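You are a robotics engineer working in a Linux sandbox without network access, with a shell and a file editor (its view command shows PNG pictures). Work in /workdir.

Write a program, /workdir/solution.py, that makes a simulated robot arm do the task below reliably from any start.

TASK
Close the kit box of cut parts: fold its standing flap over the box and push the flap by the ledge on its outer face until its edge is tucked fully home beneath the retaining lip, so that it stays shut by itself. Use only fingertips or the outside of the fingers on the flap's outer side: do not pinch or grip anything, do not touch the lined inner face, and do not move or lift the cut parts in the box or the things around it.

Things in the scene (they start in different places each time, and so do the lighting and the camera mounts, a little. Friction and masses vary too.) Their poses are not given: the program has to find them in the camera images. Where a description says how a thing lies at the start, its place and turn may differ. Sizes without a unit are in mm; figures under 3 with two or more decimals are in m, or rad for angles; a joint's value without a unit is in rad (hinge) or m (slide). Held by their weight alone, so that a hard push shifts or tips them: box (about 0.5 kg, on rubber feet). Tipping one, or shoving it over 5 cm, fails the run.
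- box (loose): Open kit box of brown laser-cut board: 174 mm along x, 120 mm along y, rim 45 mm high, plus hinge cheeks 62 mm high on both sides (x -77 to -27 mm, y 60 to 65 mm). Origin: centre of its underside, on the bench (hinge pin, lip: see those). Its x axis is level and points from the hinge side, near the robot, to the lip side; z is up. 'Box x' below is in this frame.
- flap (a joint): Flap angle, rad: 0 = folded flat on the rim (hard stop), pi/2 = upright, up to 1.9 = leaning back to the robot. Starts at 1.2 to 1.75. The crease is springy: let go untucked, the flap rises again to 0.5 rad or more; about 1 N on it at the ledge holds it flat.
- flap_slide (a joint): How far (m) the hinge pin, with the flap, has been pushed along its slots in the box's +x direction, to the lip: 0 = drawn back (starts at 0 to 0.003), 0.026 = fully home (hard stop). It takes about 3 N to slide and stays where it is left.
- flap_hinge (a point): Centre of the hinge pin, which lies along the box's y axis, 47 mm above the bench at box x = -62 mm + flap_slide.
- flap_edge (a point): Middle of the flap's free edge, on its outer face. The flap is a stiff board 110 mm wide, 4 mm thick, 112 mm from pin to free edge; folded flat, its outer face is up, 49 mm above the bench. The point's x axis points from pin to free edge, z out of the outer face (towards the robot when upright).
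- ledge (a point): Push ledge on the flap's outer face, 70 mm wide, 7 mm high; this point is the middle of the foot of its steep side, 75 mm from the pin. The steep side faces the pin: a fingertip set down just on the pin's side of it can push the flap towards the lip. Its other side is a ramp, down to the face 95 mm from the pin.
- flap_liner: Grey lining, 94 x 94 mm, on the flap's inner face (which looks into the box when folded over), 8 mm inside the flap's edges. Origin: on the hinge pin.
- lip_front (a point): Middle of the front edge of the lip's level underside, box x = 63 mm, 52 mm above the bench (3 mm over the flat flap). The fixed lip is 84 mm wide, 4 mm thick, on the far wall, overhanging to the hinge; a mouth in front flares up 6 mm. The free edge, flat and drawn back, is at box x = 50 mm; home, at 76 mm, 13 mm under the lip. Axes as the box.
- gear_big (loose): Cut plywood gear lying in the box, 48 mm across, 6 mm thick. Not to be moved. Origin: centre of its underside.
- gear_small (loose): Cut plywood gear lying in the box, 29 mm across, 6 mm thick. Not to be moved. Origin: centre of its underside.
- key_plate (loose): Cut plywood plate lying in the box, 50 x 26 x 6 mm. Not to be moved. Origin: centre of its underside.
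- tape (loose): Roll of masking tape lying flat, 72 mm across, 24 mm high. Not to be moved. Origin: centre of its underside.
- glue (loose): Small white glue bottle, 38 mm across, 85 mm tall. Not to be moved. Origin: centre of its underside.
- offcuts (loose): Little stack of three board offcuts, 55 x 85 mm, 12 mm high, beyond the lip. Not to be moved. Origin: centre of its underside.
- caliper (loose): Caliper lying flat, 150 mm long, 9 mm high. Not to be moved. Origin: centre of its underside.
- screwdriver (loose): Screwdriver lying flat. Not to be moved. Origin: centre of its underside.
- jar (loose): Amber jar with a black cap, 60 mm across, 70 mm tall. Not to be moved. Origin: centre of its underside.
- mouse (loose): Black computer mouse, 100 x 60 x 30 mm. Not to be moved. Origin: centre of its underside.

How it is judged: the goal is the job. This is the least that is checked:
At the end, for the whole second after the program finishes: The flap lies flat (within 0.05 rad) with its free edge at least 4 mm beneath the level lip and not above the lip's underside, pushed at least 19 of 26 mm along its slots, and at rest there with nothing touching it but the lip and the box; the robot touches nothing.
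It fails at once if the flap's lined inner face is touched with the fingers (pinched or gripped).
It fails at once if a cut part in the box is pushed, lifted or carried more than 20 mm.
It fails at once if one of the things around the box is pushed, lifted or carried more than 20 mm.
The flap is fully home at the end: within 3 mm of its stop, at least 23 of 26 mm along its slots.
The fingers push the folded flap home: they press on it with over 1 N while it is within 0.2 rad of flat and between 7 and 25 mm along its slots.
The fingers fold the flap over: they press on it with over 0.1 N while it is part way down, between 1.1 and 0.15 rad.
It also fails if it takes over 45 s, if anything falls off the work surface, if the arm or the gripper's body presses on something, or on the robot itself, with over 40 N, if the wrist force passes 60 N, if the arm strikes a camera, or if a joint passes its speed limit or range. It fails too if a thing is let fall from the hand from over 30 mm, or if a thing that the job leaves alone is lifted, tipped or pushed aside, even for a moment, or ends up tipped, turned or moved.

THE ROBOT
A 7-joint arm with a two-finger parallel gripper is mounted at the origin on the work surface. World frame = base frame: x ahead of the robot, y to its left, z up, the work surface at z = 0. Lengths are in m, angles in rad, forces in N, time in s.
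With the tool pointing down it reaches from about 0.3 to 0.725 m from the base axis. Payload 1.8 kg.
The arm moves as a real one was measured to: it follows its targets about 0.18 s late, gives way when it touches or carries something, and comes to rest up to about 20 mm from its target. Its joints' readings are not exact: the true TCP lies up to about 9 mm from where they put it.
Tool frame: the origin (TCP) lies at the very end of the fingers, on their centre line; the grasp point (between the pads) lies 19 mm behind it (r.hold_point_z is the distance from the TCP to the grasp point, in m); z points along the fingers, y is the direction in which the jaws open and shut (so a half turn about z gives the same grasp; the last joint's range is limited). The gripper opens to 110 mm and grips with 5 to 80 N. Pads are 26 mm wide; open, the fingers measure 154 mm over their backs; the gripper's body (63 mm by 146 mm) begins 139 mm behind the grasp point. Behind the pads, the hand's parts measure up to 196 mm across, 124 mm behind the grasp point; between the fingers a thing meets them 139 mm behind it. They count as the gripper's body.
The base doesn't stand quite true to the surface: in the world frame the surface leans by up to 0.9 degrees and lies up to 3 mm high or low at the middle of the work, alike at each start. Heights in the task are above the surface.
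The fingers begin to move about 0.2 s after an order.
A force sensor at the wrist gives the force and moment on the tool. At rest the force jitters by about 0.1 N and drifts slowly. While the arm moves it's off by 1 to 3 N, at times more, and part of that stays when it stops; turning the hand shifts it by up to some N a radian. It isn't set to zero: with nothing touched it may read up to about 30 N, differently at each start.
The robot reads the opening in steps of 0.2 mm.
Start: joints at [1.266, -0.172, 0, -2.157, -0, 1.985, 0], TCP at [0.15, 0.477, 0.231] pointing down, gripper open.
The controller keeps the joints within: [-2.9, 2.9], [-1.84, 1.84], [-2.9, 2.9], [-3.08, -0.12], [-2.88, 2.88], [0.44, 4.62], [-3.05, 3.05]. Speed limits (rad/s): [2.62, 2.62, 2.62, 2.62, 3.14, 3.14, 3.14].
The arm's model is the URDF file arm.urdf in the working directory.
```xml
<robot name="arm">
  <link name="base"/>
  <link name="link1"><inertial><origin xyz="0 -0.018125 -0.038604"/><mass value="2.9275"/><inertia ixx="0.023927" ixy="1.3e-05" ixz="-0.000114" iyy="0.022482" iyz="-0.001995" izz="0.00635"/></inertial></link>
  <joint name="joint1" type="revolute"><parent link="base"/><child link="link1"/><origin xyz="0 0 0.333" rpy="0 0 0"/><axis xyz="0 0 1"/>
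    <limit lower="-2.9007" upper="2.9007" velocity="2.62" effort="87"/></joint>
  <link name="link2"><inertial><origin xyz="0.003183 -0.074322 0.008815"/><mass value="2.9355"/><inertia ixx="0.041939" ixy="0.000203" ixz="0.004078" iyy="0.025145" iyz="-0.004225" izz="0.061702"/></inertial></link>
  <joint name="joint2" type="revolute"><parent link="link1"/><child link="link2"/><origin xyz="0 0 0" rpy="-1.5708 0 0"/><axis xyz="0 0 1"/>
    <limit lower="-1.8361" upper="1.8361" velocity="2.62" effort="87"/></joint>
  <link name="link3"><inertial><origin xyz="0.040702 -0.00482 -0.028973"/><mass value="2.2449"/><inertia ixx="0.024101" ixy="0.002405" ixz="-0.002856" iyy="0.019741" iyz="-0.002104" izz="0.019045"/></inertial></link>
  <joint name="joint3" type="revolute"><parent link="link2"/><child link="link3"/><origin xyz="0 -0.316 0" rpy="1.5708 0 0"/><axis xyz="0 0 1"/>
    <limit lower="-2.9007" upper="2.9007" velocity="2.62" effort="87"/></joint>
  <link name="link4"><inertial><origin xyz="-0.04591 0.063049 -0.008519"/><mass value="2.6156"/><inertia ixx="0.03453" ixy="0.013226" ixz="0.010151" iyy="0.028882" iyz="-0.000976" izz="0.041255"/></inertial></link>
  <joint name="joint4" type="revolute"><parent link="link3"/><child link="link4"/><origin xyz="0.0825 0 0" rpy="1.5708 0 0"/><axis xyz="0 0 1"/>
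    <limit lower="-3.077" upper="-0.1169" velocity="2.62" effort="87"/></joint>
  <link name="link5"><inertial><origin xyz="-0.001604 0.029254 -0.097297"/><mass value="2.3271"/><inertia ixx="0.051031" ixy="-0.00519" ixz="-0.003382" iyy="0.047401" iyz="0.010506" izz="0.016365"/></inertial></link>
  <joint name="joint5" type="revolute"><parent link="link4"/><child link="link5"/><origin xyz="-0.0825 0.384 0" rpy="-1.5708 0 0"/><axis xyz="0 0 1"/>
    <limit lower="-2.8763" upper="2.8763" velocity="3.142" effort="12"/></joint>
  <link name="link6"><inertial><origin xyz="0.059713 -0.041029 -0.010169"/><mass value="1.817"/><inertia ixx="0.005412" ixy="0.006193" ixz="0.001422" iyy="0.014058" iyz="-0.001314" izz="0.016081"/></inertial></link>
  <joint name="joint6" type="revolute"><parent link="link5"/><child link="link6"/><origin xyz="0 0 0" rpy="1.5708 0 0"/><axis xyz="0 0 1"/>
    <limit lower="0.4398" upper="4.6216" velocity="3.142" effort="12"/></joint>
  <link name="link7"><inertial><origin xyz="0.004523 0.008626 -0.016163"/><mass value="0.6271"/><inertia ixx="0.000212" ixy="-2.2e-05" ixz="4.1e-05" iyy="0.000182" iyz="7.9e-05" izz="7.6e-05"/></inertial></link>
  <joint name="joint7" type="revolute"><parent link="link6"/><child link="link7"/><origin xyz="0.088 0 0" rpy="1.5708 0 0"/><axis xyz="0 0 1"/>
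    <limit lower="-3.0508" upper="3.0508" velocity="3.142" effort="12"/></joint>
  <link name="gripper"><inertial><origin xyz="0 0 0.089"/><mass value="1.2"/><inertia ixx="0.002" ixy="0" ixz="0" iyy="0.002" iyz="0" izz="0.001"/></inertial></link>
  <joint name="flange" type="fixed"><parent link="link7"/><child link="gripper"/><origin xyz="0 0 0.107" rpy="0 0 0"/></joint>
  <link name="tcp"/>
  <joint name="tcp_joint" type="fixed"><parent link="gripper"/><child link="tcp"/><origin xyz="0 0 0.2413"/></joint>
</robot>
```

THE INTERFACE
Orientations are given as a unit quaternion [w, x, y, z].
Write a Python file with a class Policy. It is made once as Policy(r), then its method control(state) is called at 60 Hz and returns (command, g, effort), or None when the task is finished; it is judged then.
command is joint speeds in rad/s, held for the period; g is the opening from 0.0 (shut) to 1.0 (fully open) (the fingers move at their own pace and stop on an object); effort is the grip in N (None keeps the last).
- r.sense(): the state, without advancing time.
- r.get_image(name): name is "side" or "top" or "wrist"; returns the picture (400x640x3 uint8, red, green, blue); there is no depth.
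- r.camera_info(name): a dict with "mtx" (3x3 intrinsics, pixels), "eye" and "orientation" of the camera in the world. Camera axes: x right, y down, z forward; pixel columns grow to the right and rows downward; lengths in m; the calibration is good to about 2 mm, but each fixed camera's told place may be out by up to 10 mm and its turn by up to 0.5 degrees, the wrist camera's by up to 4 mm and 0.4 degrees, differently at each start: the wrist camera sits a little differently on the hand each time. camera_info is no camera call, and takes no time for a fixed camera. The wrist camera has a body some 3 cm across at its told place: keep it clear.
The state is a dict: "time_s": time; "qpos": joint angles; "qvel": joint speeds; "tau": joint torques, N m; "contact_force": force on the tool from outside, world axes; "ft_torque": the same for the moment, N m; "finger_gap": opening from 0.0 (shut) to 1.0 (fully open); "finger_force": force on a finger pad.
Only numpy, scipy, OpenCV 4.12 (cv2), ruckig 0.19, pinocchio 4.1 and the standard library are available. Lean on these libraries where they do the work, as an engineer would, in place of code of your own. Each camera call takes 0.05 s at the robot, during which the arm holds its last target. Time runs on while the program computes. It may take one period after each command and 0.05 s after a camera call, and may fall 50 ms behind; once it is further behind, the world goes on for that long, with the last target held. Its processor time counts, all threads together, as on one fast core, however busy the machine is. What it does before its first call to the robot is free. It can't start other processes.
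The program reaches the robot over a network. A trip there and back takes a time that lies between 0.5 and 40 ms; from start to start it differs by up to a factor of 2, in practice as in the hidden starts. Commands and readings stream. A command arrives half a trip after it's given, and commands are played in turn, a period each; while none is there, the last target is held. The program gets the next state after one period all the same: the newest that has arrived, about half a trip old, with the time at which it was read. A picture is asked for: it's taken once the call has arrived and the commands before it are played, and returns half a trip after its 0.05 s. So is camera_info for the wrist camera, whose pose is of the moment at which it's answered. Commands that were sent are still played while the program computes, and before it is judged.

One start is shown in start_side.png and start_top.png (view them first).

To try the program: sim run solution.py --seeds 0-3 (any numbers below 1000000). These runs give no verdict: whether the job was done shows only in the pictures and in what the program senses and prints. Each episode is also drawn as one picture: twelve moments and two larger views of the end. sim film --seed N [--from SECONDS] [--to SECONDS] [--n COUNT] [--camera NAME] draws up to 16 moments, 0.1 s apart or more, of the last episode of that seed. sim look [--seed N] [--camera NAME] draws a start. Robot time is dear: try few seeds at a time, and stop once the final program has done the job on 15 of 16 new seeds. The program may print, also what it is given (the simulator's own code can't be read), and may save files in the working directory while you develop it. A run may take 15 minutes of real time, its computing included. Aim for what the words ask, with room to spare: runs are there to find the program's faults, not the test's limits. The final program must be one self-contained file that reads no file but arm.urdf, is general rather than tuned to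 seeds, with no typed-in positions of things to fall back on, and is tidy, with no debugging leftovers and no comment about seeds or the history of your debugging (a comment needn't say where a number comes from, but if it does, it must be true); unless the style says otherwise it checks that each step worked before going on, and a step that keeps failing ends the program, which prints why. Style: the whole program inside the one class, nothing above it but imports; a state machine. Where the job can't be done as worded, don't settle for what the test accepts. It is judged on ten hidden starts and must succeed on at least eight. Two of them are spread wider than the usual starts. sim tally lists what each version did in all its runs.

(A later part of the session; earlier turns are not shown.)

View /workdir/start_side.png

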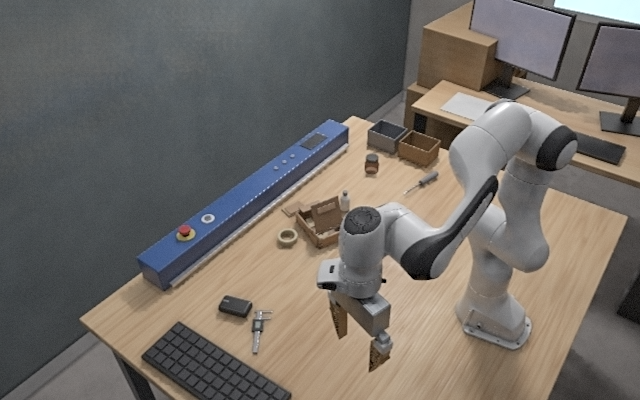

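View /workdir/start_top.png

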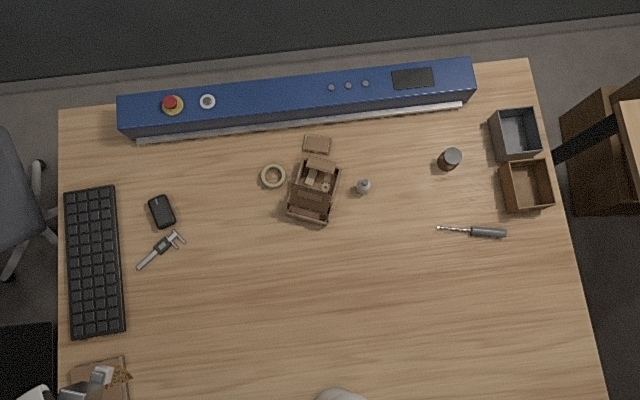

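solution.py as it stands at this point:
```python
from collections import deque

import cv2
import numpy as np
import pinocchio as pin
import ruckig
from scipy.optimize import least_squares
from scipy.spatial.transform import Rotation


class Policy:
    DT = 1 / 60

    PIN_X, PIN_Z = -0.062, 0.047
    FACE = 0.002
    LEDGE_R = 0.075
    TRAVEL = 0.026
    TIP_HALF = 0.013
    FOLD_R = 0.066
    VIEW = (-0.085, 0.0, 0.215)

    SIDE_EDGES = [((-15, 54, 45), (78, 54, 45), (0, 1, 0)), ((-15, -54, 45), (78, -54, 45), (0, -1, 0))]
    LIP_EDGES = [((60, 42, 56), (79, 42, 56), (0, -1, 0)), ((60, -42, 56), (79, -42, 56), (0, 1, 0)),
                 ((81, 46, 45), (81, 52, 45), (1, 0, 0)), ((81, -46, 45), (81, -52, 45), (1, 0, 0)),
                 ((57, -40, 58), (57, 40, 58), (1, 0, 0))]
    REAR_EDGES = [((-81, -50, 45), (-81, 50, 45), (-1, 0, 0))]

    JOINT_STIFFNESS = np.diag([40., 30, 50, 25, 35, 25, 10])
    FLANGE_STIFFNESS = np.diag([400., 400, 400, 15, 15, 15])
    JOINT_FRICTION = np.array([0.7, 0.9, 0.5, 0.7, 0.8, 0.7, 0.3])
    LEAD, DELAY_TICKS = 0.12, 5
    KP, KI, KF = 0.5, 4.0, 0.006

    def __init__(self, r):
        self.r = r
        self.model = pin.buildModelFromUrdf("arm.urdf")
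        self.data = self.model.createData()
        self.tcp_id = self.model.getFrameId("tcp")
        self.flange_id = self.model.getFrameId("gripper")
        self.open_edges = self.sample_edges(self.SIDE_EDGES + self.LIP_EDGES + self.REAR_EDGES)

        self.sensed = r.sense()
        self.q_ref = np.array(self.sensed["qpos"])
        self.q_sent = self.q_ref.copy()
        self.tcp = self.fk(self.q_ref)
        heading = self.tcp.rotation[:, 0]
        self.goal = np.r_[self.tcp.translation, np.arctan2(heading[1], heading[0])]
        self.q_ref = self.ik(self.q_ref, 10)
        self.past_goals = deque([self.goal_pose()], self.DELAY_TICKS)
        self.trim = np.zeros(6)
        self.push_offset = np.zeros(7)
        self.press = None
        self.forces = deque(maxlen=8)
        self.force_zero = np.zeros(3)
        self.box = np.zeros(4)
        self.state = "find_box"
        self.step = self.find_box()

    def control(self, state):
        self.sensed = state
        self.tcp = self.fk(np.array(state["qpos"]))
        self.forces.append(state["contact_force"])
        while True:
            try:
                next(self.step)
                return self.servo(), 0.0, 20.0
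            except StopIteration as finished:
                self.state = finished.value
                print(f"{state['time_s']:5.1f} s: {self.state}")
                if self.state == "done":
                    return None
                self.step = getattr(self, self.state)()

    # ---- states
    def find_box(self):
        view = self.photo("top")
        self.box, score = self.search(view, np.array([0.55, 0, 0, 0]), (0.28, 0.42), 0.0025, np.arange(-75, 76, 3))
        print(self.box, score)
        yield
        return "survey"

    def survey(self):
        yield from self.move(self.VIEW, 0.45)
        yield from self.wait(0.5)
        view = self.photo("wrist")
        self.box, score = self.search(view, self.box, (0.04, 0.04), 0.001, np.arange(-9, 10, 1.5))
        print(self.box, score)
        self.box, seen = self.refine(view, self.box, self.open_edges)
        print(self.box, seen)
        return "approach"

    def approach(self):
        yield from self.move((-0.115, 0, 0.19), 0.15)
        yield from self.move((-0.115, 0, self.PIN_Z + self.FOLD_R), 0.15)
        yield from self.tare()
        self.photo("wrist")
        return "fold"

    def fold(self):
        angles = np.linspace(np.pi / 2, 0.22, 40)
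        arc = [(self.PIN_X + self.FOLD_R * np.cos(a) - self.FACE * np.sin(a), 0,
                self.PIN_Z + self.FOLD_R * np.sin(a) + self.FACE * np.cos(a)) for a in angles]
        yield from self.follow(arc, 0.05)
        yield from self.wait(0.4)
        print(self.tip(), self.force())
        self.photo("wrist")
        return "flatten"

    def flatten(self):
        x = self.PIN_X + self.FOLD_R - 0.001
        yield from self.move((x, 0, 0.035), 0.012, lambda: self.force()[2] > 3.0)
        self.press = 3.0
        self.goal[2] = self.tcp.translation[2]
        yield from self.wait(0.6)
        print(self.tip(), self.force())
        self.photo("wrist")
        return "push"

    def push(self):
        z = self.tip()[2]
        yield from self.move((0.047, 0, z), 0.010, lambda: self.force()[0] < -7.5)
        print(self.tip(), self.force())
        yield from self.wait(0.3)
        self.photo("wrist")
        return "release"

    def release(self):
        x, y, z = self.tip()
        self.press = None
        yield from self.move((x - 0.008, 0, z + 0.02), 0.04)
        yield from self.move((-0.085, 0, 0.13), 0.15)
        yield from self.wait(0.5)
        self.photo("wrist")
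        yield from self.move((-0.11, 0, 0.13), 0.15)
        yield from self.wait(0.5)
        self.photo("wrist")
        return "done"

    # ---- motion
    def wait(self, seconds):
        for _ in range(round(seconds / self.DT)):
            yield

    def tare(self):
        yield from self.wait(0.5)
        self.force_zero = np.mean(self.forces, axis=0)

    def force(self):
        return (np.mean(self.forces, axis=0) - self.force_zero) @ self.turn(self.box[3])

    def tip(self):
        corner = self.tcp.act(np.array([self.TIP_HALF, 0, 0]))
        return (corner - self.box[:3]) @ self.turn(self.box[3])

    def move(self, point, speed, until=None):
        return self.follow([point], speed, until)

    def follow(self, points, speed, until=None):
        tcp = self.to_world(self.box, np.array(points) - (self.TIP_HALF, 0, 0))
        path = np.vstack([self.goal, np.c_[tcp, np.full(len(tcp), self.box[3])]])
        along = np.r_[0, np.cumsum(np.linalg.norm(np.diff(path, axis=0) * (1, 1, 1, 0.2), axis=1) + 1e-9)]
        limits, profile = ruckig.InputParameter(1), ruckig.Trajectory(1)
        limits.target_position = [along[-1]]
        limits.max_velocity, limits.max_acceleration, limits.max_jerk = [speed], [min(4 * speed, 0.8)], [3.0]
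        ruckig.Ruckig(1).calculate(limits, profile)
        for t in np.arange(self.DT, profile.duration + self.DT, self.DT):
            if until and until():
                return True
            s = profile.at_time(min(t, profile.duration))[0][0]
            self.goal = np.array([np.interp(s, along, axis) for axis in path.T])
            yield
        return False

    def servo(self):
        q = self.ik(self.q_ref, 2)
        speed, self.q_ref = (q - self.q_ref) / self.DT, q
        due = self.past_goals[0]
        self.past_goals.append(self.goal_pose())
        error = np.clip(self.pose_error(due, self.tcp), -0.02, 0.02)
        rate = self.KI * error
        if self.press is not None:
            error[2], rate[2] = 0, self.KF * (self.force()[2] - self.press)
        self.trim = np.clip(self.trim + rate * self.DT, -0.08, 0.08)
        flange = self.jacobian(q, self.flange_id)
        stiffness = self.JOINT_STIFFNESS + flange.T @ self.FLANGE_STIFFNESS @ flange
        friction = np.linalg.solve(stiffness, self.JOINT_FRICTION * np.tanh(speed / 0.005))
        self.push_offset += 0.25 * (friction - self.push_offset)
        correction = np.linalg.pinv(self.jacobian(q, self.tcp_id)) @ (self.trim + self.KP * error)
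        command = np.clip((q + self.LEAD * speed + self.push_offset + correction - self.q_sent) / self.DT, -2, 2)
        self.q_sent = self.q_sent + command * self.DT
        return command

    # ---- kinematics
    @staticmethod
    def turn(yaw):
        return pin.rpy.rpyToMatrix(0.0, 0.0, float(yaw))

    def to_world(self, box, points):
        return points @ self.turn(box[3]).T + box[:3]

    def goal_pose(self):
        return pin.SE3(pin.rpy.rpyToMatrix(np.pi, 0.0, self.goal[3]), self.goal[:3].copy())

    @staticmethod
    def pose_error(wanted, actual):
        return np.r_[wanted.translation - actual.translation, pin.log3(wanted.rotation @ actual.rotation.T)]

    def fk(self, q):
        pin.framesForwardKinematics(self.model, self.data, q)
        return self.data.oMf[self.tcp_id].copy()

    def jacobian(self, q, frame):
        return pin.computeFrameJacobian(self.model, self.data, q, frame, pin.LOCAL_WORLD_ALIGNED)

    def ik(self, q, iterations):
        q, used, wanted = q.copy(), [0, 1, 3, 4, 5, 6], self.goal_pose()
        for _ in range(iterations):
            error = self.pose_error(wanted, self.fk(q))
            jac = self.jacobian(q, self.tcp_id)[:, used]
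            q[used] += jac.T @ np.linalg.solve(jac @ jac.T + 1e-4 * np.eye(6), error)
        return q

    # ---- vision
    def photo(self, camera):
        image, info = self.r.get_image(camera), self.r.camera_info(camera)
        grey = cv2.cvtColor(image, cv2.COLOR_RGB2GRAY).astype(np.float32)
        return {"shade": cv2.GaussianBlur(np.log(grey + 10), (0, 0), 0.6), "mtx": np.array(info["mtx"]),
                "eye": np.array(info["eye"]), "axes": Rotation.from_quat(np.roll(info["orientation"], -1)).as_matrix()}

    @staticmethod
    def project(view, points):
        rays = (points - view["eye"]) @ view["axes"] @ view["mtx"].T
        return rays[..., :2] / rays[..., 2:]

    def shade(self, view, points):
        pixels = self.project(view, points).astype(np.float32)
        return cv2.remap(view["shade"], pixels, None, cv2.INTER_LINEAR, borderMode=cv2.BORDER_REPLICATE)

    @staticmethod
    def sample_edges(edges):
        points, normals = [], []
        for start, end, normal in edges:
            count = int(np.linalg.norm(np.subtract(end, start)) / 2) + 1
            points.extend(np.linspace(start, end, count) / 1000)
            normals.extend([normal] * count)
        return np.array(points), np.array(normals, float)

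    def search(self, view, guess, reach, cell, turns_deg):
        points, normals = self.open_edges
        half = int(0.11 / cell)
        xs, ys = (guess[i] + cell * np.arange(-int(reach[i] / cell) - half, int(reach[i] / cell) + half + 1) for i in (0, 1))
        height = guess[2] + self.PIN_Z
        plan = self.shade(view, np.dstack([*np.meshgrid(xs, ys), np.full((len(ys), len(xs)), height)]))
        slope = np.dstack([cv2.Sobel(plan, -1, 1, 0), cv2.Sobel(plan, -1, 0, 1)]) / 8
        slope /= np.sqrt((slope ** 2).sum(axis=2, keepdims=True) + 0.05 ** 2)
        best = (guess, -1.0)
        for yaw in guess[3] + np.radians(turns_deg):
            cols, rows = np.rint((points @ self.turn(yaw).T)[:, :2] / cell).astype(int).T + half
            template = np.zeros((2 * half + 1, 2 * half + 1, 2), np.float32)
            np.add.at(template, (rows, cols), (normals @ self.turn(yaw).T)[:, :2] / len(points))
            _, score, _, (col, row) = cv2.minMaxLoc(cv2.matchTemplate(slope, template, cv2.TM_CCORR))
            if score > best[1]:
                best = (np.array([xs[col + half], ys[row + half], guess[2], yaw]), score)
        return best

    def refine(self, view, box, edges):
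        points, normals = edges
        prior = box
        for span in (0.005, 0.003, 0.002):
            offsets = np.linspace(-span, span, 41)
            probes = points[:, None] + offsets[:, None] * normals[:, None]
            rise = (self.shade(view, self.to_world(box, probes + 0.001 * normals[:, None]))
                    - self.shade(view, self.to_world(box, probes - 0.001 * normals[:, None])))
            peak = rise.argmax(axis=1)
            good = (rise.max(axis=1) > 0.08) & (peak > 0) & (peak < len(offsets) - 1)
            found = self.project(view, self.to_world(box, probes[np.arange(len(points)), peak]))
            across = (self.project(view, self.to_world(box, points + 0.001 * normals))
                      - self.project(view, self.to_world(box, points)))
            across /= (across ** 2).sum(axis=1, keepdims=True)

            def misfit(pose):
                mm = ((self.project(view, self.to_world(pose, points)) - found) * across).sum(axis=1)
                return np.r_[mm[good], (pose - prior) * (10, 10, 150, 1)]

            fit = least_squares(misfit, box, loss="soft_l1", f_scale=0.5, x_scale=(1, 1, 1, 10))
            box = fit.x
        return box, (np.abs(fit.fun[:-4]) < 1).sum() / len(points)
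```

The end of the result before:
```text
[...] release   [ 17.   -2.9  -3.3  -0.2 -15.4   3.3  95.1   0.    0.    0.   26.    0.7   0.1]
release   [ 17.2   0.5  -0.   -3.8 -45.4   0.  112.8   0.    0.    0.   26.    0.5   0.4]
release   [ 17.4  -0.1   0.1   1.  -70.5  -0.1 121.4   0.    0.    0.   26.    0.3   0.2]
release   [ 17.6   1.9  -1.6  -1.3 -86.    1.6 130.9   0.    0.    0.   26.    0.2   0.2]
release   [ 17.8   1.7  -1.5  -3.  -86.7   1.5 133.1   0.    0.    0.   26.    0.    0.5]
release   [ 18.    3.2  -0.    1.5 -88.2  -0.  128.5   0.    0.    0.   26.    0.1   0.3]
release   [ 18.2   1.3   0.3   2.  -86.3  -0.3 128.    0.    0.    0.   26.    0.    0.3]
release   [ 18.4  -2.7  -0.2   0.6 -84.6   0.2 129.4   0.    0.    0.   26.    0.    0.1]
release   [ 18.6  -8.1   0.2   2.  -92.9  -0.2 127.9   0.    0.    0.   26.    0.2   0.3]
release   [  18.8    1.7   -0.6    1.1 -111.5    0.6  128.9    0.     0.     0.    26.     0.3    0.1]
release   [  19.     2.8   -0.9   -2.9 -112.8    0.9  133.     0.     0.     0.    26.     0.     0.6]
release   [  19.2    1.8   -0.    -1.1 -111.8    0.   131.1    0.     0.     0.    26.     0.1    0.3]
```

```bash
cd /workdir; python3 - <<'E'
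s=open('solution.py').read()
s=s.replace('''        rate = self.KI * error
        if self.press is not None:
            error[2], rate[2] = 0, self.KF * (self.force()[2] - self.press)
''','''        rate = self.KI * error
        if self.press is not None:
            error[2], rate[2] = 0, self.KF * (self.force()[2] - self.press)
        if self.push_cap is not None:
            ahead = self.turn(self.box[3])[:, 0]
            rate[:3] -= ahead * max(0, rate[:3] @ ahead - self.KF * (self.push_cap + self.force()[0]))
''').replace("        self.press = None\n        self.forces","        self.press = self.push_cap = None\n        self.forces")
s=s.replace("KP, KI, KF = 0.5, 4.0, 0.006","KP, KI, KF = 0.5, 3.0, 0.005")
s=s.replace('''        yield from self.move((0.047, 0, z), 0.010, lambda: self.force()[0] < -7.5)
        print(self.tip(), self.force())
        yield from self.wait(0.3)
''','''        self.push_cap = 7.0
        yield from self.move((0.047, 0, z), 0.010, lambda: self.force()[0] < -6.5)
        print(self.tip(), self.force())
        yield from self.wait(0.3)
''').replace('''        self.press = None
        yield from self.move((x - 0.008, 0, z + 0.02), 0.04)
''','''        self.press, self.push_cap = 0.5, 0.0
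        yield from self.move((x - 0.002, 0, z), 0.02)
        yield from self.wait(0.5)
        self.press = self.push_cap = None
        yield from self.move((x - 0.004, 0, z + 0.02), 0.04)
''')
open('solution.py','w').write(s)
E
cat > dev/wrap.py <<'E'

import pickle, time as _t
Base = Policy
class Rec:
    def __init__(s, r): s.r = r; s.shots = []; s.p = None
    def sense(s): return s.r.sense()
    def get_image(s, n): s.im = s.r.get_image(n); return s.im
    def camera_info(s, n):
        ci = s.r.camera_info(n); s.shots.append((n, s.im, ci, s.p.state, s.p.box.copy(), s.p.tip(), s.p.sensed['time_s'])); return ci
class Policy(Base):
    def __init__(s, r):
        rec = Rec(r); rec.p = s; s.log = []; super().__init__(rec)
    def control(s, st):
        c = super().control(st)
        s.log.append((s.state, st['time_s'], s.tip(), (s.goal[:3]-s.box[:3])@s.turn(s.box[3])+(s.TIP_HALF,0,0), s.force(), st, s.q_sent.copy(), s.pose_error(s.past_goals[0], s.tcp)))
        if c is None:
            name = 'data/run_%d.pkl' % int(_t.time()*10 % 1e7); print(name)
            pickle.dump((s.r.shots, s.log, s.box), open(name, 'wb'))
        return c
E
cat > dev/go.sh <<'E'
cd /workdir; cat solution.py dev/wrap.py > dev/rec.py; sim run dev/rec.py --seeds $1
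E
cat > dev/show.py <<'E'
import sys,glob,os,pickle,numpy as np,cv2
np.set_printoptions(precision=1,suppress=True,linewidth=160)
f=sys.argv[1] if sys.argv[1].endswith('pkl') else sorted(glob.glob('/workdir/data/run_*.pkl'),key=os.path.getmtime)[int(sys.argv[1])]
sh,log,box=pickle.load(open(f,'rb')); t0=float(sys.argv[2]); n=int(sys.argv[3])
for l in log[::n]:
    if l[1]>=t0: print(l[0].ljust(9),round(l[1],2),l[2]*1000,l[3]*1000,l[4],np.degrees(l[7][3:]))
ims=[s[1][:,:,::-1] for s in sh if s[0]=='wrist']; ims=[cv2.resize(i[20:300,170:490],None,fx=2,fy=2,interpolation=cv2.INTER_CUBIC) for i in ims]
while len(ims)%3: ims.append(ims[0]*0)
cv2.imwrite('/workdir/pics/m.png',np.vstack([np.hstack(ims[i:i+3]) for i in range(0,len(ims),3)]))
E
python3 dev/armsim.py | tail -28 | head -16; bash dev/go.sh 0; python3 dev/show.py -1 2.5 8
```

View /workdir/pics/m.png

```text
push      [14.8  2.3  0.1  0.1 39.3 -0.1 48.8 -5.5  0.   3.2 26.   0.   0.3]
push      [15.   4.2  0.   0.1 39.3 -0.  48.8 -6.9 -0.   4.  26.   0.   0.4]
push      [15.2  5.2  0.   0.1 39.4 -0.  48.8 -7.3  0.   4.1 26.   0.   0.6]
release   [15.4  5.2 -0.   0.1 39.4  0.  48.8 -7.2 -0.   4.1 26.   0.   0.6]
release   [15.6  3.9 -0.4 -0.  39.3  0.4 48.9 -5.  -0.   1.7 26.   0.2  0.2]
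release   [15.8  0.4 -0.8 -1.1 39.   0.8 50.2 -0.2  0.   0.  26.   0.1  1.3]
release   [16.  -1.6 -1.2 -4.2 39.   1.1 53.4  0.   0.   0.  26.   0.   1.6]
release   [16.2 -1.1 -1.  -4.1 38.5  1.  53.2  0.   0.   0.  26.   0.   1.6]
release   [16.4  1.9 -0.1 -4.3 35.4  0.1 53.2  0.   0.   0.  26.   0.1  0.9]
release   [16.6  0.9 -0.4 -5.2 36.4  0.4 54.2  0.   0.   0.  26.   0.   0.5]
release   [16.8  3.5  0.5 -0.7 33.5 -0.5 53.4  0.   0.   0.  26.   0.1  0.3]
release   [17.  -1.1 -0.7  1.1 37.3  0.7 59.5  0.   0.   0.  26.   0.1  0.3]
release   [17.2 -2.6 -1.   0.5 38.1  1.  66.9  0.   0.   0.  26.   0.1  0.2]
release   [17.4 -2.7 -1.  -2.6 38.   1.  71.4  0.   0.   0.  26.   0.   0.1]
release   [17.6 -0.9  0.5  3.7 30.6 -0.5 67.8  0.   0.   0.  26.   0.2  0.6]
release   [17.8 -3.1 -1.5  7.1 10.6  1.4 75.7  0.   0.   0.  26.   0.5  0.6]
seed 0: ran (22.96 s, 0.51 s of it while the program computed)
  peaks (forces smoothed over 0.04 s; joint_speed as a share of its limit): {'wrist_N': 6.26, 'joint_speed': 0.42}
  printed:
    [ 0.5125    -0.075      0.        -0.4712389] 0.8520522117614746
      0.4 s: survey
    [ 0.5105     -0.081       0.         -0.49741884] 0.7224345207214355
    [ 0.51152135 -0.08151571  0.00503298 -0.48428874] 0.9299065420560748
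      3.3 s: approach
      5.6 s: fold
    [0.00349559 0.00027012 0.06132883] [-0.09731468 -0.15164259  0.14490142]
      9.2 s: flatten
    [2.65824499e-03 1.92846173e-05 4.70967547e-02] [-0.49394364 -0.52962381  1.48370662]
     11.6 s: push
    [ 4.63049485e-02 -2.27052608e-05  4.66879810e-02] [-3.72731619 -0.08340915  3.19050254]
     16.7 s: release
     21.5 s: done
    data/run_2248810.pkl
seed 0 drawn, picture: /workdir/pics/film_2_0.png
1 run
survey    2.56 [-86.7   5.3 211.4] [-87.5   1.7 215.1] [  2.8  12.5 -22.8] [ 0.  -0.5  0.4]
survey    2.69 [-81.4   3.6 212.1] [-85.1   0.1 215. ] [  3.2  12.9 -22.6] [ 0.1 -0.4  0.4]
survey    2.83 [-81.4   5.1 213.5] [-85.   0. 215.] [  2.3  13.6 -22.8] [ 0.1 -0.3  0.2]
survey    2.96 [-81.7   5.7 215.6] [-85.   0. 215.] [  2.7  13.5 -22.3] [0.2 0.  0.1]
survey    3.09 [-83.8   4.8 216.7] [-85.   0. 215.] [  2.5  13.5 -21.9] [0.2 0.2 0.1]
survey    3.23 [-86.2   3.7 216.4] [-85.   0. 215.] [  2.4  13.3 -22.3] [0.2 0.2 0.1]
approach  3.51 [-89.1   7.5 210.5] [-87.6   4.9 209.7] [  2.1  13.4 -22.1] [0.2 0.1 0.2]
approach  3.64 [-89.6   6.9 210. ] [-92.1   4.1 206.4] [  2.1  13.4 -22.3] [0.1 0.1 0.2]
approach  3.77 [-95.2   4.2 206.1] [-101.7    2.4  199.6] [  2.7  13.3 -21.6] [ 0.1 -0.3  0. ]
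approach  3.91 [-105.3   -0.1  197.3] [-110.9    0.7  193. ] [  3.2  13.7 -21.9] [ 0.1 -0.5 -0.2]
approach  4.04 [-116.5   -3.1  188.5] [-114.8    0.   190.2] [  1.5  13.5 -22.6] [ 0.1 -0.4 -0.4]
approach  4.17 [-122.    -3.5  186.6] [-115.   -0.  190.] [  1.8  12.8 -22.9] [ 0.1 -0.1 -0.3]
approach  4.31 [-120.    -2.5  190. ] [-115.    -0.   187.7] [  2.2  13.2 -22. ] [ 0.2  0.3 -0.3]
approach  4.44 [-117.2   -1.2  189.9] [-115.    -0.   177.1] [  1.5  13.2 -21.9] [ 0.2  0.6 -0.3]
approach  4.58 [-112.9    0.8  179.9] [-115.    -0.   158.7] [  2.1  14.1 -21.2] [ 0.2  0.7 -0.3]
approach  4.71 [-111.5    1.5  155.4] [-115.    -0.   138.8] [  3.1  13.  -21. ] [ 0.2  0.4 -0.3]
approach  4.84 [-114.9   -0.   126.5] [-115.   -0.  122.] [  2.6  12.7 -22.6] [ 0.1 -0.3 -0.3]
approach  4.97 [-117.6   -1.3  107.1] [-115.    -0.   114.1] [  2.6  13.2 -23.3] [ 0.1 -0.8 -0.3]
approach  5.11 [-116.9   -1.2  103.6] [-115.   -0.  113.] [  2.2  13.2 -23.7] [ 0.1 -0.7 -0.3]
approach  5.24 [-113.2    0.4  108.6] [-115.   -0.  113.] [  2.1  12.3 -23.1] [ 0.1 -0.  -0.2]
approach  5.38 [-110.2    1.8  114.8] [-115.   -0.  113.] [  2.6  13.3 -22.3] [ 0.1  0.7 -0.2]
approach  5.51 [-111.7    1.   117.2] [-115.   -0.  113.] [  1.9  13.3 -21.9] [ 0.1  0.6 -0.1]
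fold      5.71 [-113.3    0.3  116.8] [-115.   -0.  113.] [ 0.   0.  -0.1] [ 0.1  0.3 -0.1]
fold      5.84 [-113.5    0.2  116.6] [-113.2   -0.   113. ] [ 0.3  0.  -0.3] [ 0.1  0.3 -0.1]
fold      5.97 [-113.5   -0.9  115.4] [-107.9   -0.   113. ] [0.3 0.2 0.1] [0.1 0.1 0.1]
fold      6.11 [-110.1   -2.6  113.9] [-101.3    0.   113. ] [-0.4  0.5 -0.2] [ 0.1 -0.1  0.4]
fold      6.24 [-101.7   -2.5  113.9] [-94.6   0.  113. ] [-0.5 -0.5 -0. ] [ 0.1 -0.2  0.5]
fold      6.38 [-92.6  -1.5 113.9] [-87.9   0.  113. ] [-0.2 -0.6  0.1] [ 0.1 -0.2  0.3]
fold      6.51 [-85.5  -0.8 113.1] [-81.3  -0.  113. ] [-0.2 -0.2 -0.5] [ 0.1 -0.3  0.2]
fold      6.64 [-79.7  -0.8 112.5] [-74.6   0.  113. ] [-0.2 -0.4 -0.4] [ 0.  -0.4  0.1]
fold      6.78 [-73.6  -0.9 112.9] [-67.9   0.  113. ] [ 0.3  0.3 -0.1] [ 0.  -0.4  0.1]
fold      6.91 [-66.7  -1.  113.7] [-61.3  -0.  113. ] [ 0.1 -0.   0.1] [ 0.1 -0.2  0. ]
fold      7.04 [-59.7  -0.9 113.9] [-54.6   0.  112.6] [-0.1 -0.1  0.2] [ 0.1 -0.2  0. ]
fold      7.17 [-53.   -0.8 113.2] [-48.    0.  111.5] [-0.6  0.3  0.7] [ 0.1 -0.2  0. ]
fold      7.31 [-44.6   0.  111.2] [-41.6  -0.  109.8] [-0.4  0.2 -0.2] [ 0.1  0.2 -0. ]
fold      7.44 [-37.9   0.1 108.3] [-35.4  -0.  107.4] [-0.2  0.3  0.1] [ 0.1  0.3 -0. ]
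fold      7.58 [-32.4  -0.  105.7] [-29.4  -0.  104.4] [-0.4  0.6 -0.2] [ 0.1  0.1 -0. ]
fold      7.71 [-26.6  -0.  103.2] [-23.8   0.  100.8] [-0.6  0.2 -0.3] [ 0.1  0.1 -0. ]
fold      7.84 [-21.1  -0.1  99.8] [-18.6   0.   96.7] [-0.5  0.6  0. ] [ 0.1  0.1 -0. ]
fold      7.97 [-16.   -0.1  95.5] [-13.8  -0.   92.1] [-0.4  0.6  0.7] [ 0.1  0.1 -0. ]
fold      8.11 [-11.1  -0.1  90.8] [-9.5 -0.  87. ] [-0.3  0.1  0.4] [ 0.1  0.1 -0. ]
fold      8.24 [-6.8 -0.1 85.5] [-5.7  0.  81.5] [-0.6  0.1  0.9] [ 0.1  0.1 -0. ]
fold      8.38 [-3.2 -0.  79.9] [-2.5 -0.  75.6] [ 0.3 -0.5  0.9] [ 0.1  0.1 -0. ]
fold      8.51 [-0.3 -0.  73.8] [ 0.1 -0.  69.5] [-0.1 -0.   1.1] [ 0.1  0.1 -0. ]
fold      8.64 [ 2.1  0.  67.6] [ 1.6  0.  64.8] [ 0.5 -0.2  0.3] [ 0.1  0.1 -0. ]
fold      8.78 [ 3.2  0.1 62.2] [ 2.   0.  63.4] [1.  0.  0.6] [0. 0. 0.]
fold      8.91 [ 3.   0.  60.4] [ 2.   0.  63.4] [0.4 0.2 0. ] [ 0.  -0.1  0. ]
fold      9.04 [ 3.1  0.1 60.5] [ 2.   0.  63.4] [ 0.1 -0.   0.6] [ 0.  -0.1  0. ]
fold      9.18 [ 3.4  0.2 61. ] [ 2.   0.  63.4] [-0.1 -0.1  0.3] [ 0. -0.  0.]
flatten   9.38 [ 3.9  0.4 62.2] [ 2.   0.  63.2] [-0.1 -0.   0.1] [0.  0.1 0. ]
flatten   9.51 [ 4.   0.5 62.4] [ 2.   0.  62.1] [-0.2  0.   0.2] [0.  0.1 0. ]
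flatten   9.64 [ 3.6  0.3 62.1] [ 2.1 -0.  60.6] [0.3 0.1 0.3] [0.  0.1 0. ]
flatten   9.78 [ 2.7  0.  61.4] [ 2.1 -0.  59. ] [ 0.6 -0.   0.7] [0. 0. 0.]
flatten   9.91 [ 1.6 -0.3 60.5] [ 2.2 -0.  57.4] [0.4 0.1 0.9] [-0.  -0.1  0. ]
flatten   10.04 [ 1.2 -0.5 59.3] [ 2.2 -0.  55.8] [0.2 0.1 0.8] [-0. -0.  0.]
flatten   10.18 [ 1.3 -0.5 57.7] [ 2.3  0.  54.2] [0.4 0.4 0.9] [0.  0.1 0. ]
flatten   10.31 [ 1.6 -0.3 55.3] [ 2.4  0.  52.6] [ 0.3 -0.1  1. ] [0.  0.1 0. ]
flatten   10.44 [ 1.8 -0.3 52.6] [ 2.4  0.  51. ] [ 0.6 -0.1  0.9] [0. 0. 0.]
flatten   10.57 [ 2.  -0.2 50.3] [ 2.5 -0.  49.4] [ 0.8 -0.1  0.9] [0. 0. 0.]
flatten   10.71 [ 2.1 -0.1 48.8] [ 2.5 -0.  47.8] [ 1.  -0.3  1.2] [-0. -0.  0.]
flatten   10.84 [ 2.3 -0.1 47.6] [ 2.6 -0.  46.2] [ 0.5 -0.6  1.3] [-0. -0.  0.]
flatten   10.97 [ 2.3 -0.1 46.7] [ 2.7 -0.  44.6] [ 0.1 -0.4  2.7] [-0. -0.  0.]
flatten   11.11 [ 2.6  0.  47. ] [ 2.7 -0.  46.7] [-0.6 -0.6  3.5] [-0.  0.  0.]
flatten   11.24 [ 2.7  0.  47.1] [ 2.7 -0.  46.7] [-0.6 -0.5  1.6] [0. 0. 0.]
flatten   11.38 [ 2.7  0.  47.1] [ 2.7 -0.  46.7] [-0.5 -0.7  1.6] [0. 0. 0.]
flatten   11.51 [ 2.7  0.  47.1] [ 2.7 -0.  46.7] [-0.4 -0.6  1.4] [0. 0. 0.]
push      11.71 [ 2.7  0.  47.1] [ 2.7  0.  46.7] [-0.5 -0.6  1.6] [0. 0. 0.]
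push      11.84 [ 2.6  0.  47. ] [ 3.4 -0.  46.7] [-0.4 -0.5  1.7] [-0.  0.  0.]
push      11.97 [ 2.7  0.1 46.8] [ 4.7 -0.  46.8] [-0.3 -0.5  2.9] [-0. -0. -0.]
push      12.11 [ 2.8  0.  46.7] [ 6.  -0.  46.8] [-1.4 -0.6  4. ] [-0.  -0.1 -0.2]
push      12.24 [ 3.   0.  46.6] [ 7.3 -0.  46.8] [-2.1 -0.4  4.1] [-0.1 -0.3 -0.2]
push      12.38 [ 4.3  0.  46.7] [ 8.7 -0.  46.8] [-2.8 -0.1  3.9] [-0.1 -0.3 -0.1]
push      12.51 [ 6.5 -0.  46.8] [10.  -0.  46.8] [-3.  -0.1  3.7] [-0.1 -0.3 -0.1]
push      12.64 [ 9.1  0.2 46.9] [11.3 -0.  46.8] [-2.2  0.4  3. ] [-0.1 -0.2 -0. ]
push      12.78 [11.3  0.4 46.8] [12.7 -0.  46.8] [-2.  -0.2  3.1] [-0.1 -0.1 -0. ]
push      12.91 [12.9  0.5 46.8] [14.   0.  46.8] [-2.1  0.1  3. ] [-0.1 -0.  -0. ]
push      13.04 [14.3  0.6 46.9] [15.3  0.  46.8] [-1.6 -0.2  3.1] [-0.1 -0.   0. ]
push      13.18 [15.7  0.6 46.9] [16.7  0.  46.9] [-1.7  0.2  3.1] [-0.1  0.   0. ]
push      13.31 [17.1  0.5 46.8] [18.   0.  46.9] [-1.9  0.   2.7] [-0.1  0.   0. ]
push      13.44 [18.5  0.5 46.8] [19.3  0.  46.9] [-2.   0.   2.8] [-0.1  0.   0. ]
push      13.57 [19.8  0.4 46.8] [20.7  0.  46.9] [-2.5  0.2  3. ] [-0.1  0.   0. ]
push      13.71 [20.2  0.5 46.8] [22.   0.  46.9] [-2.6  0.1  3.1] [-0.1 -0.1  0. ]
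push      13.84 [21.3  0.4 46.8] [23.3  0.  46.9] [-2.7 -0.1  3.1] [-0.1 -0.1  0. ]
push      13.97 [22.9  0.4 46.8] [24.7  0.  46.9] [-3.   0.1  3.3] [-0.1 -0.   0. ]
push      14.11 [24.6  0.4 46.8] [26.   0.  46.9] [-2.9  0.4  3.3] [-0.1 -0.   0. ]
push      14.24 [26.1  0.4 46.8] [27.3 -0.  46.9] [-2.7  0.5  2.9] [-0.1 -0.   0. ]
push      14.38 [27.5  0.3 46.8] [28.7 -0.  47. ] [-2.6  0.3  2.9] [-0.1 -0.   0. ]
push      14.51 [28.8  0.3 46.8] [30. -0. 47.] [-2.5  0.2  2.9] [-0.1 -0.   0. ]
push      14.64 [30.2  0.3 46.8] [31.3 -0.  47. ] [-2.5  0.1  2.9] [-0.1 -0.   0. ]
push      14.78 [31.6  0.3 46.8] [32.7 -0.  47. ] [-2.5  0.2  2.8] [-0.1  0.   0. ]
push      14.91 [33.   0.3 46.7] [34. -0. 47.] [-2.6  0.1  2.8] [-0.1  0.   0. ]
push      15.04 [34.4  0.3 46.7] [35.3  0.  47. ] [-2.6  0.1  2.9] [-0.1  0.   0. ]
push      15.18 [35.8  0.3 46.7] [36.7  0.  47. ] [-2.9  0.2  3.2] [-0.1  0.   0. ]
push      15.31 [37.1  0.3 46.8] [38.  0. 47.] [-2.6  0.1  3.1] [-0.1  0.   0. ]
push      15.44 [38.3  0.3 46.8] [39.3  0.  47. ] [-2.4 -0.   3. ] [-0.1  0.   0. ]
push      15.57 [39.6  0.2 46.7] [40.7  0.  47. ] [-2.6 -0.1  3. ] [-0.1 -0.   0. ]
push      15.71 [40.3  0.2 46.7] [42.   0.  47.1] [-2.5  0.3  3.1] [-0.1 -0.1  0. ]
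push      15.84 [40.4  0.2 46.7] [43.3  0.  47.1] [-3.3  0.6  3.3] [-0.1 -0.2  0. ]
push      15.97 [40.5  0.2 46.6] [44.7  0.  47.1] [-4.3  0.6  3.5] [-0.1 -0.3 -0. ]
push      16.11 [41.5  0.2 46.7] [46.   0.  47.1] [-4.5  0.5  3.5] [-0.1 -0.3 -0. ]
push      16.24 [44.2 -0.  46.7] [46.8  0.  47.1] [-3.9  0.4  2.7] [-0.1 -0.2  0. ]
push      16.38 [46.5 -0.  46.7] [47.   0.  47.1] [-3.8 -0.2  3.3] [-0.1 -0.2  0.1]
push      16.51 [46.8  0.  46.7] [47.   0.  47.1] [-4.2 -0.5  3.4] [-0.1 -0.1  0.1]
push      16.64 [46.8  0.  46.7] [47.   0.  47.1] [-4.2 -0.4  3.3] [-0.1 -0.1  0.1]
release   16.84 [46.8  0.  46.7] [46.4  0.  47. ] [-4.2 -0.3  3.3] [-0.1 -0.1  0.1]
release   16.98 [46.7  0.  46.8] [45.1 -0.  46.7] [-3.6 -0.3  3.1] [-0.1 -0.1  0.1]
release   17.11 [46.5 -0.  47.2] [44.8  0.  46.7] [-1.9  0.   2.1] [0.  0.4 0.1]
release   17.24 [46.4 -0.  47.9] [44.8  0.  46.7] [-0.7  0.3  0.5] [0.  0.6 0.1]
release   17.38 [46.4 -0.  47.9] [44.8  0.  46.7] [-0.7  0.   0.3] [0.  0.6 0.1]
release   17.51 [46.4 -0.  47.9] [44.8  0.  46.7] [-0.6 -0.   0.1] [0.  0.6 0.1]
release   17.64 [46.4 -0.  47.9] [44.8  0.  46.8] [-0.7 -0.1  0.1] [0.  0.6 0.1]
release   17.77 [46.1 -0.1 47.8] [44.5 -0.  49.1] [-0.4 -0.1 -0. ] [0.  0.5 0.1]
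release   17.91 [44.4 -0.6 49.3] [44.1 -0.  53.9] [ 0.2  0.4 -0.4] [-0.1  0.   0.1]
release   18.04 [44.  -0.3 54.5] [43.5 -0.  59.2] [-0.3  0.3 -0.5] [-0.1 -0.3  0. ]
release   18.18 [44.6  0.6 61.7] [43.   0.  64.1] [-0.1 -0.  -0.6] [-0.1 -0.1 -0.1]
release   18.31 [44.1  0.9 68.2] [42.8 -0.  66.5] [ 0.1 -0.6 -0.4] [-0.1  0.  -0.1]
release   18.44 [44.1  0.9 71.1] [42.7 -0.  66.7] [ 0.1 -0.   0.7] [-0.   0.1 -0.1]
release   18.57 [42.5  0.4 69.8] [40. -0. 68.] [0.2 0.  0.3] [-0.1 -0.1 -0.1]
release   18.71 [37.3 -0.6 66.5] [29.4  0.  73.3] [ 0.2  0.4 -0.4] [-0.2 -0.5 -0.1]
release   18.84 [27.   0.2 67.6] [12.5  0.  81.7] [ 0.8  0.5 -0.7] [-0.2 -0.8 -0. ]
release   18.98 [11.   2.7 78. ] [-5.4  0.  90.5] [ 0.9  0.8 -1.4] [-0.1 -0.3 -0. ]
release   19.11 [-10.3   3.4  93.8] [-23.3   0.   99.4] [ 0.1 -0.6 -0.9] [-0.   0.  -0.1]
release   19.24 [-31.9   1.5 107.4] [-41.2   0.  108.3] [-1.1 -0.5  1.1] [-0.   0.2 -0. ]
release   19.38 [-50.8  -0.7 115.5] [-59.1   0.  117.2] [-0.6 -0.9 -0.7] [-0.   0.2  0. ]
release   19.51 [-68.   -1.3 120.6] [-75.   -0.  125.1] [-0.1 -0.2 -0.7] [-0. -0.  0.]
release   19.64 [-82.7  -0.3 126.8] [-83.5   0.  129.2] [-0.1  0.3 -0.7] [-0.  -0.1 -0. ]
release   19.77 [-89.9   0.5 133.4] [-85.  -0. 130.] [-1.1  0.2 -0.2] [ 0.   0.3 -0.1]
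release   19.91 [-90.1   0.5 135.4] [-85.   0. 130.] [-0.4 -0.3 -0. ] [ 0.   0.5 -0. ]
release   20.04 [-91.   -0.2 132.5] [-85.   0. 130.] [ 0.1 -0.   0.1] [-0.   0.2  0. ]
release   20.18 [-90.3  -0.9 129.2] [-85.   0. 130.] [ 0.3 -0.  -0.5] [-0.  -0.3  0.1]
release   20.31 [-87.8  -0.6 128.4] [-85.   0. 130.] [ 0.1 -0.  -0.4] [-0.  -0.4  0.2]
release   20.5 [-85.3   0.3 129.8] [-86.2   0.  130. ] [ 0.3  0.1 -0.2] [-0.  -0.2  0.2]
release   20.63 [-85.3   0.3 129.8] [-93.3   0.  130. ] [ 0.5  0.2 -0.3] [-0.  -0.2  0.2]
release   20.77 [-89.6  -0.5 128.5] [-103.3    0.   130. ] [ 1.   0.  -0.7] [-0.  -0.3  0.1]
release   20.9 [-101.5   -0.7  127. ] [-109.3    0.   130. ] [ 0.7 -0.4 -0.4] [-0.  -0.4 -0.1]
release   21.03 [-112.1   -0.   128.6] [-110.    0.  130.] [-0.5 -0.4 -0.9] [ 0.  -0.1 -0.2]
release   21.17 [-113.4    0.1  132.2] [-110.    0.  130.] [-0.4  0.2 -0. ] [ 0.   0.5 -0.2]
release   21.3 [-112.8    0.3  132.5] [-110.    0.  130.] [0.1 0.3 0.3] [ 0.   0.5 -0.2]
release   21.43 [-112.8   -0.1  131.1] [-110.    0.  130.] [-0.2  0.4  0.1] [ 0.   0.3 -0.1]
```

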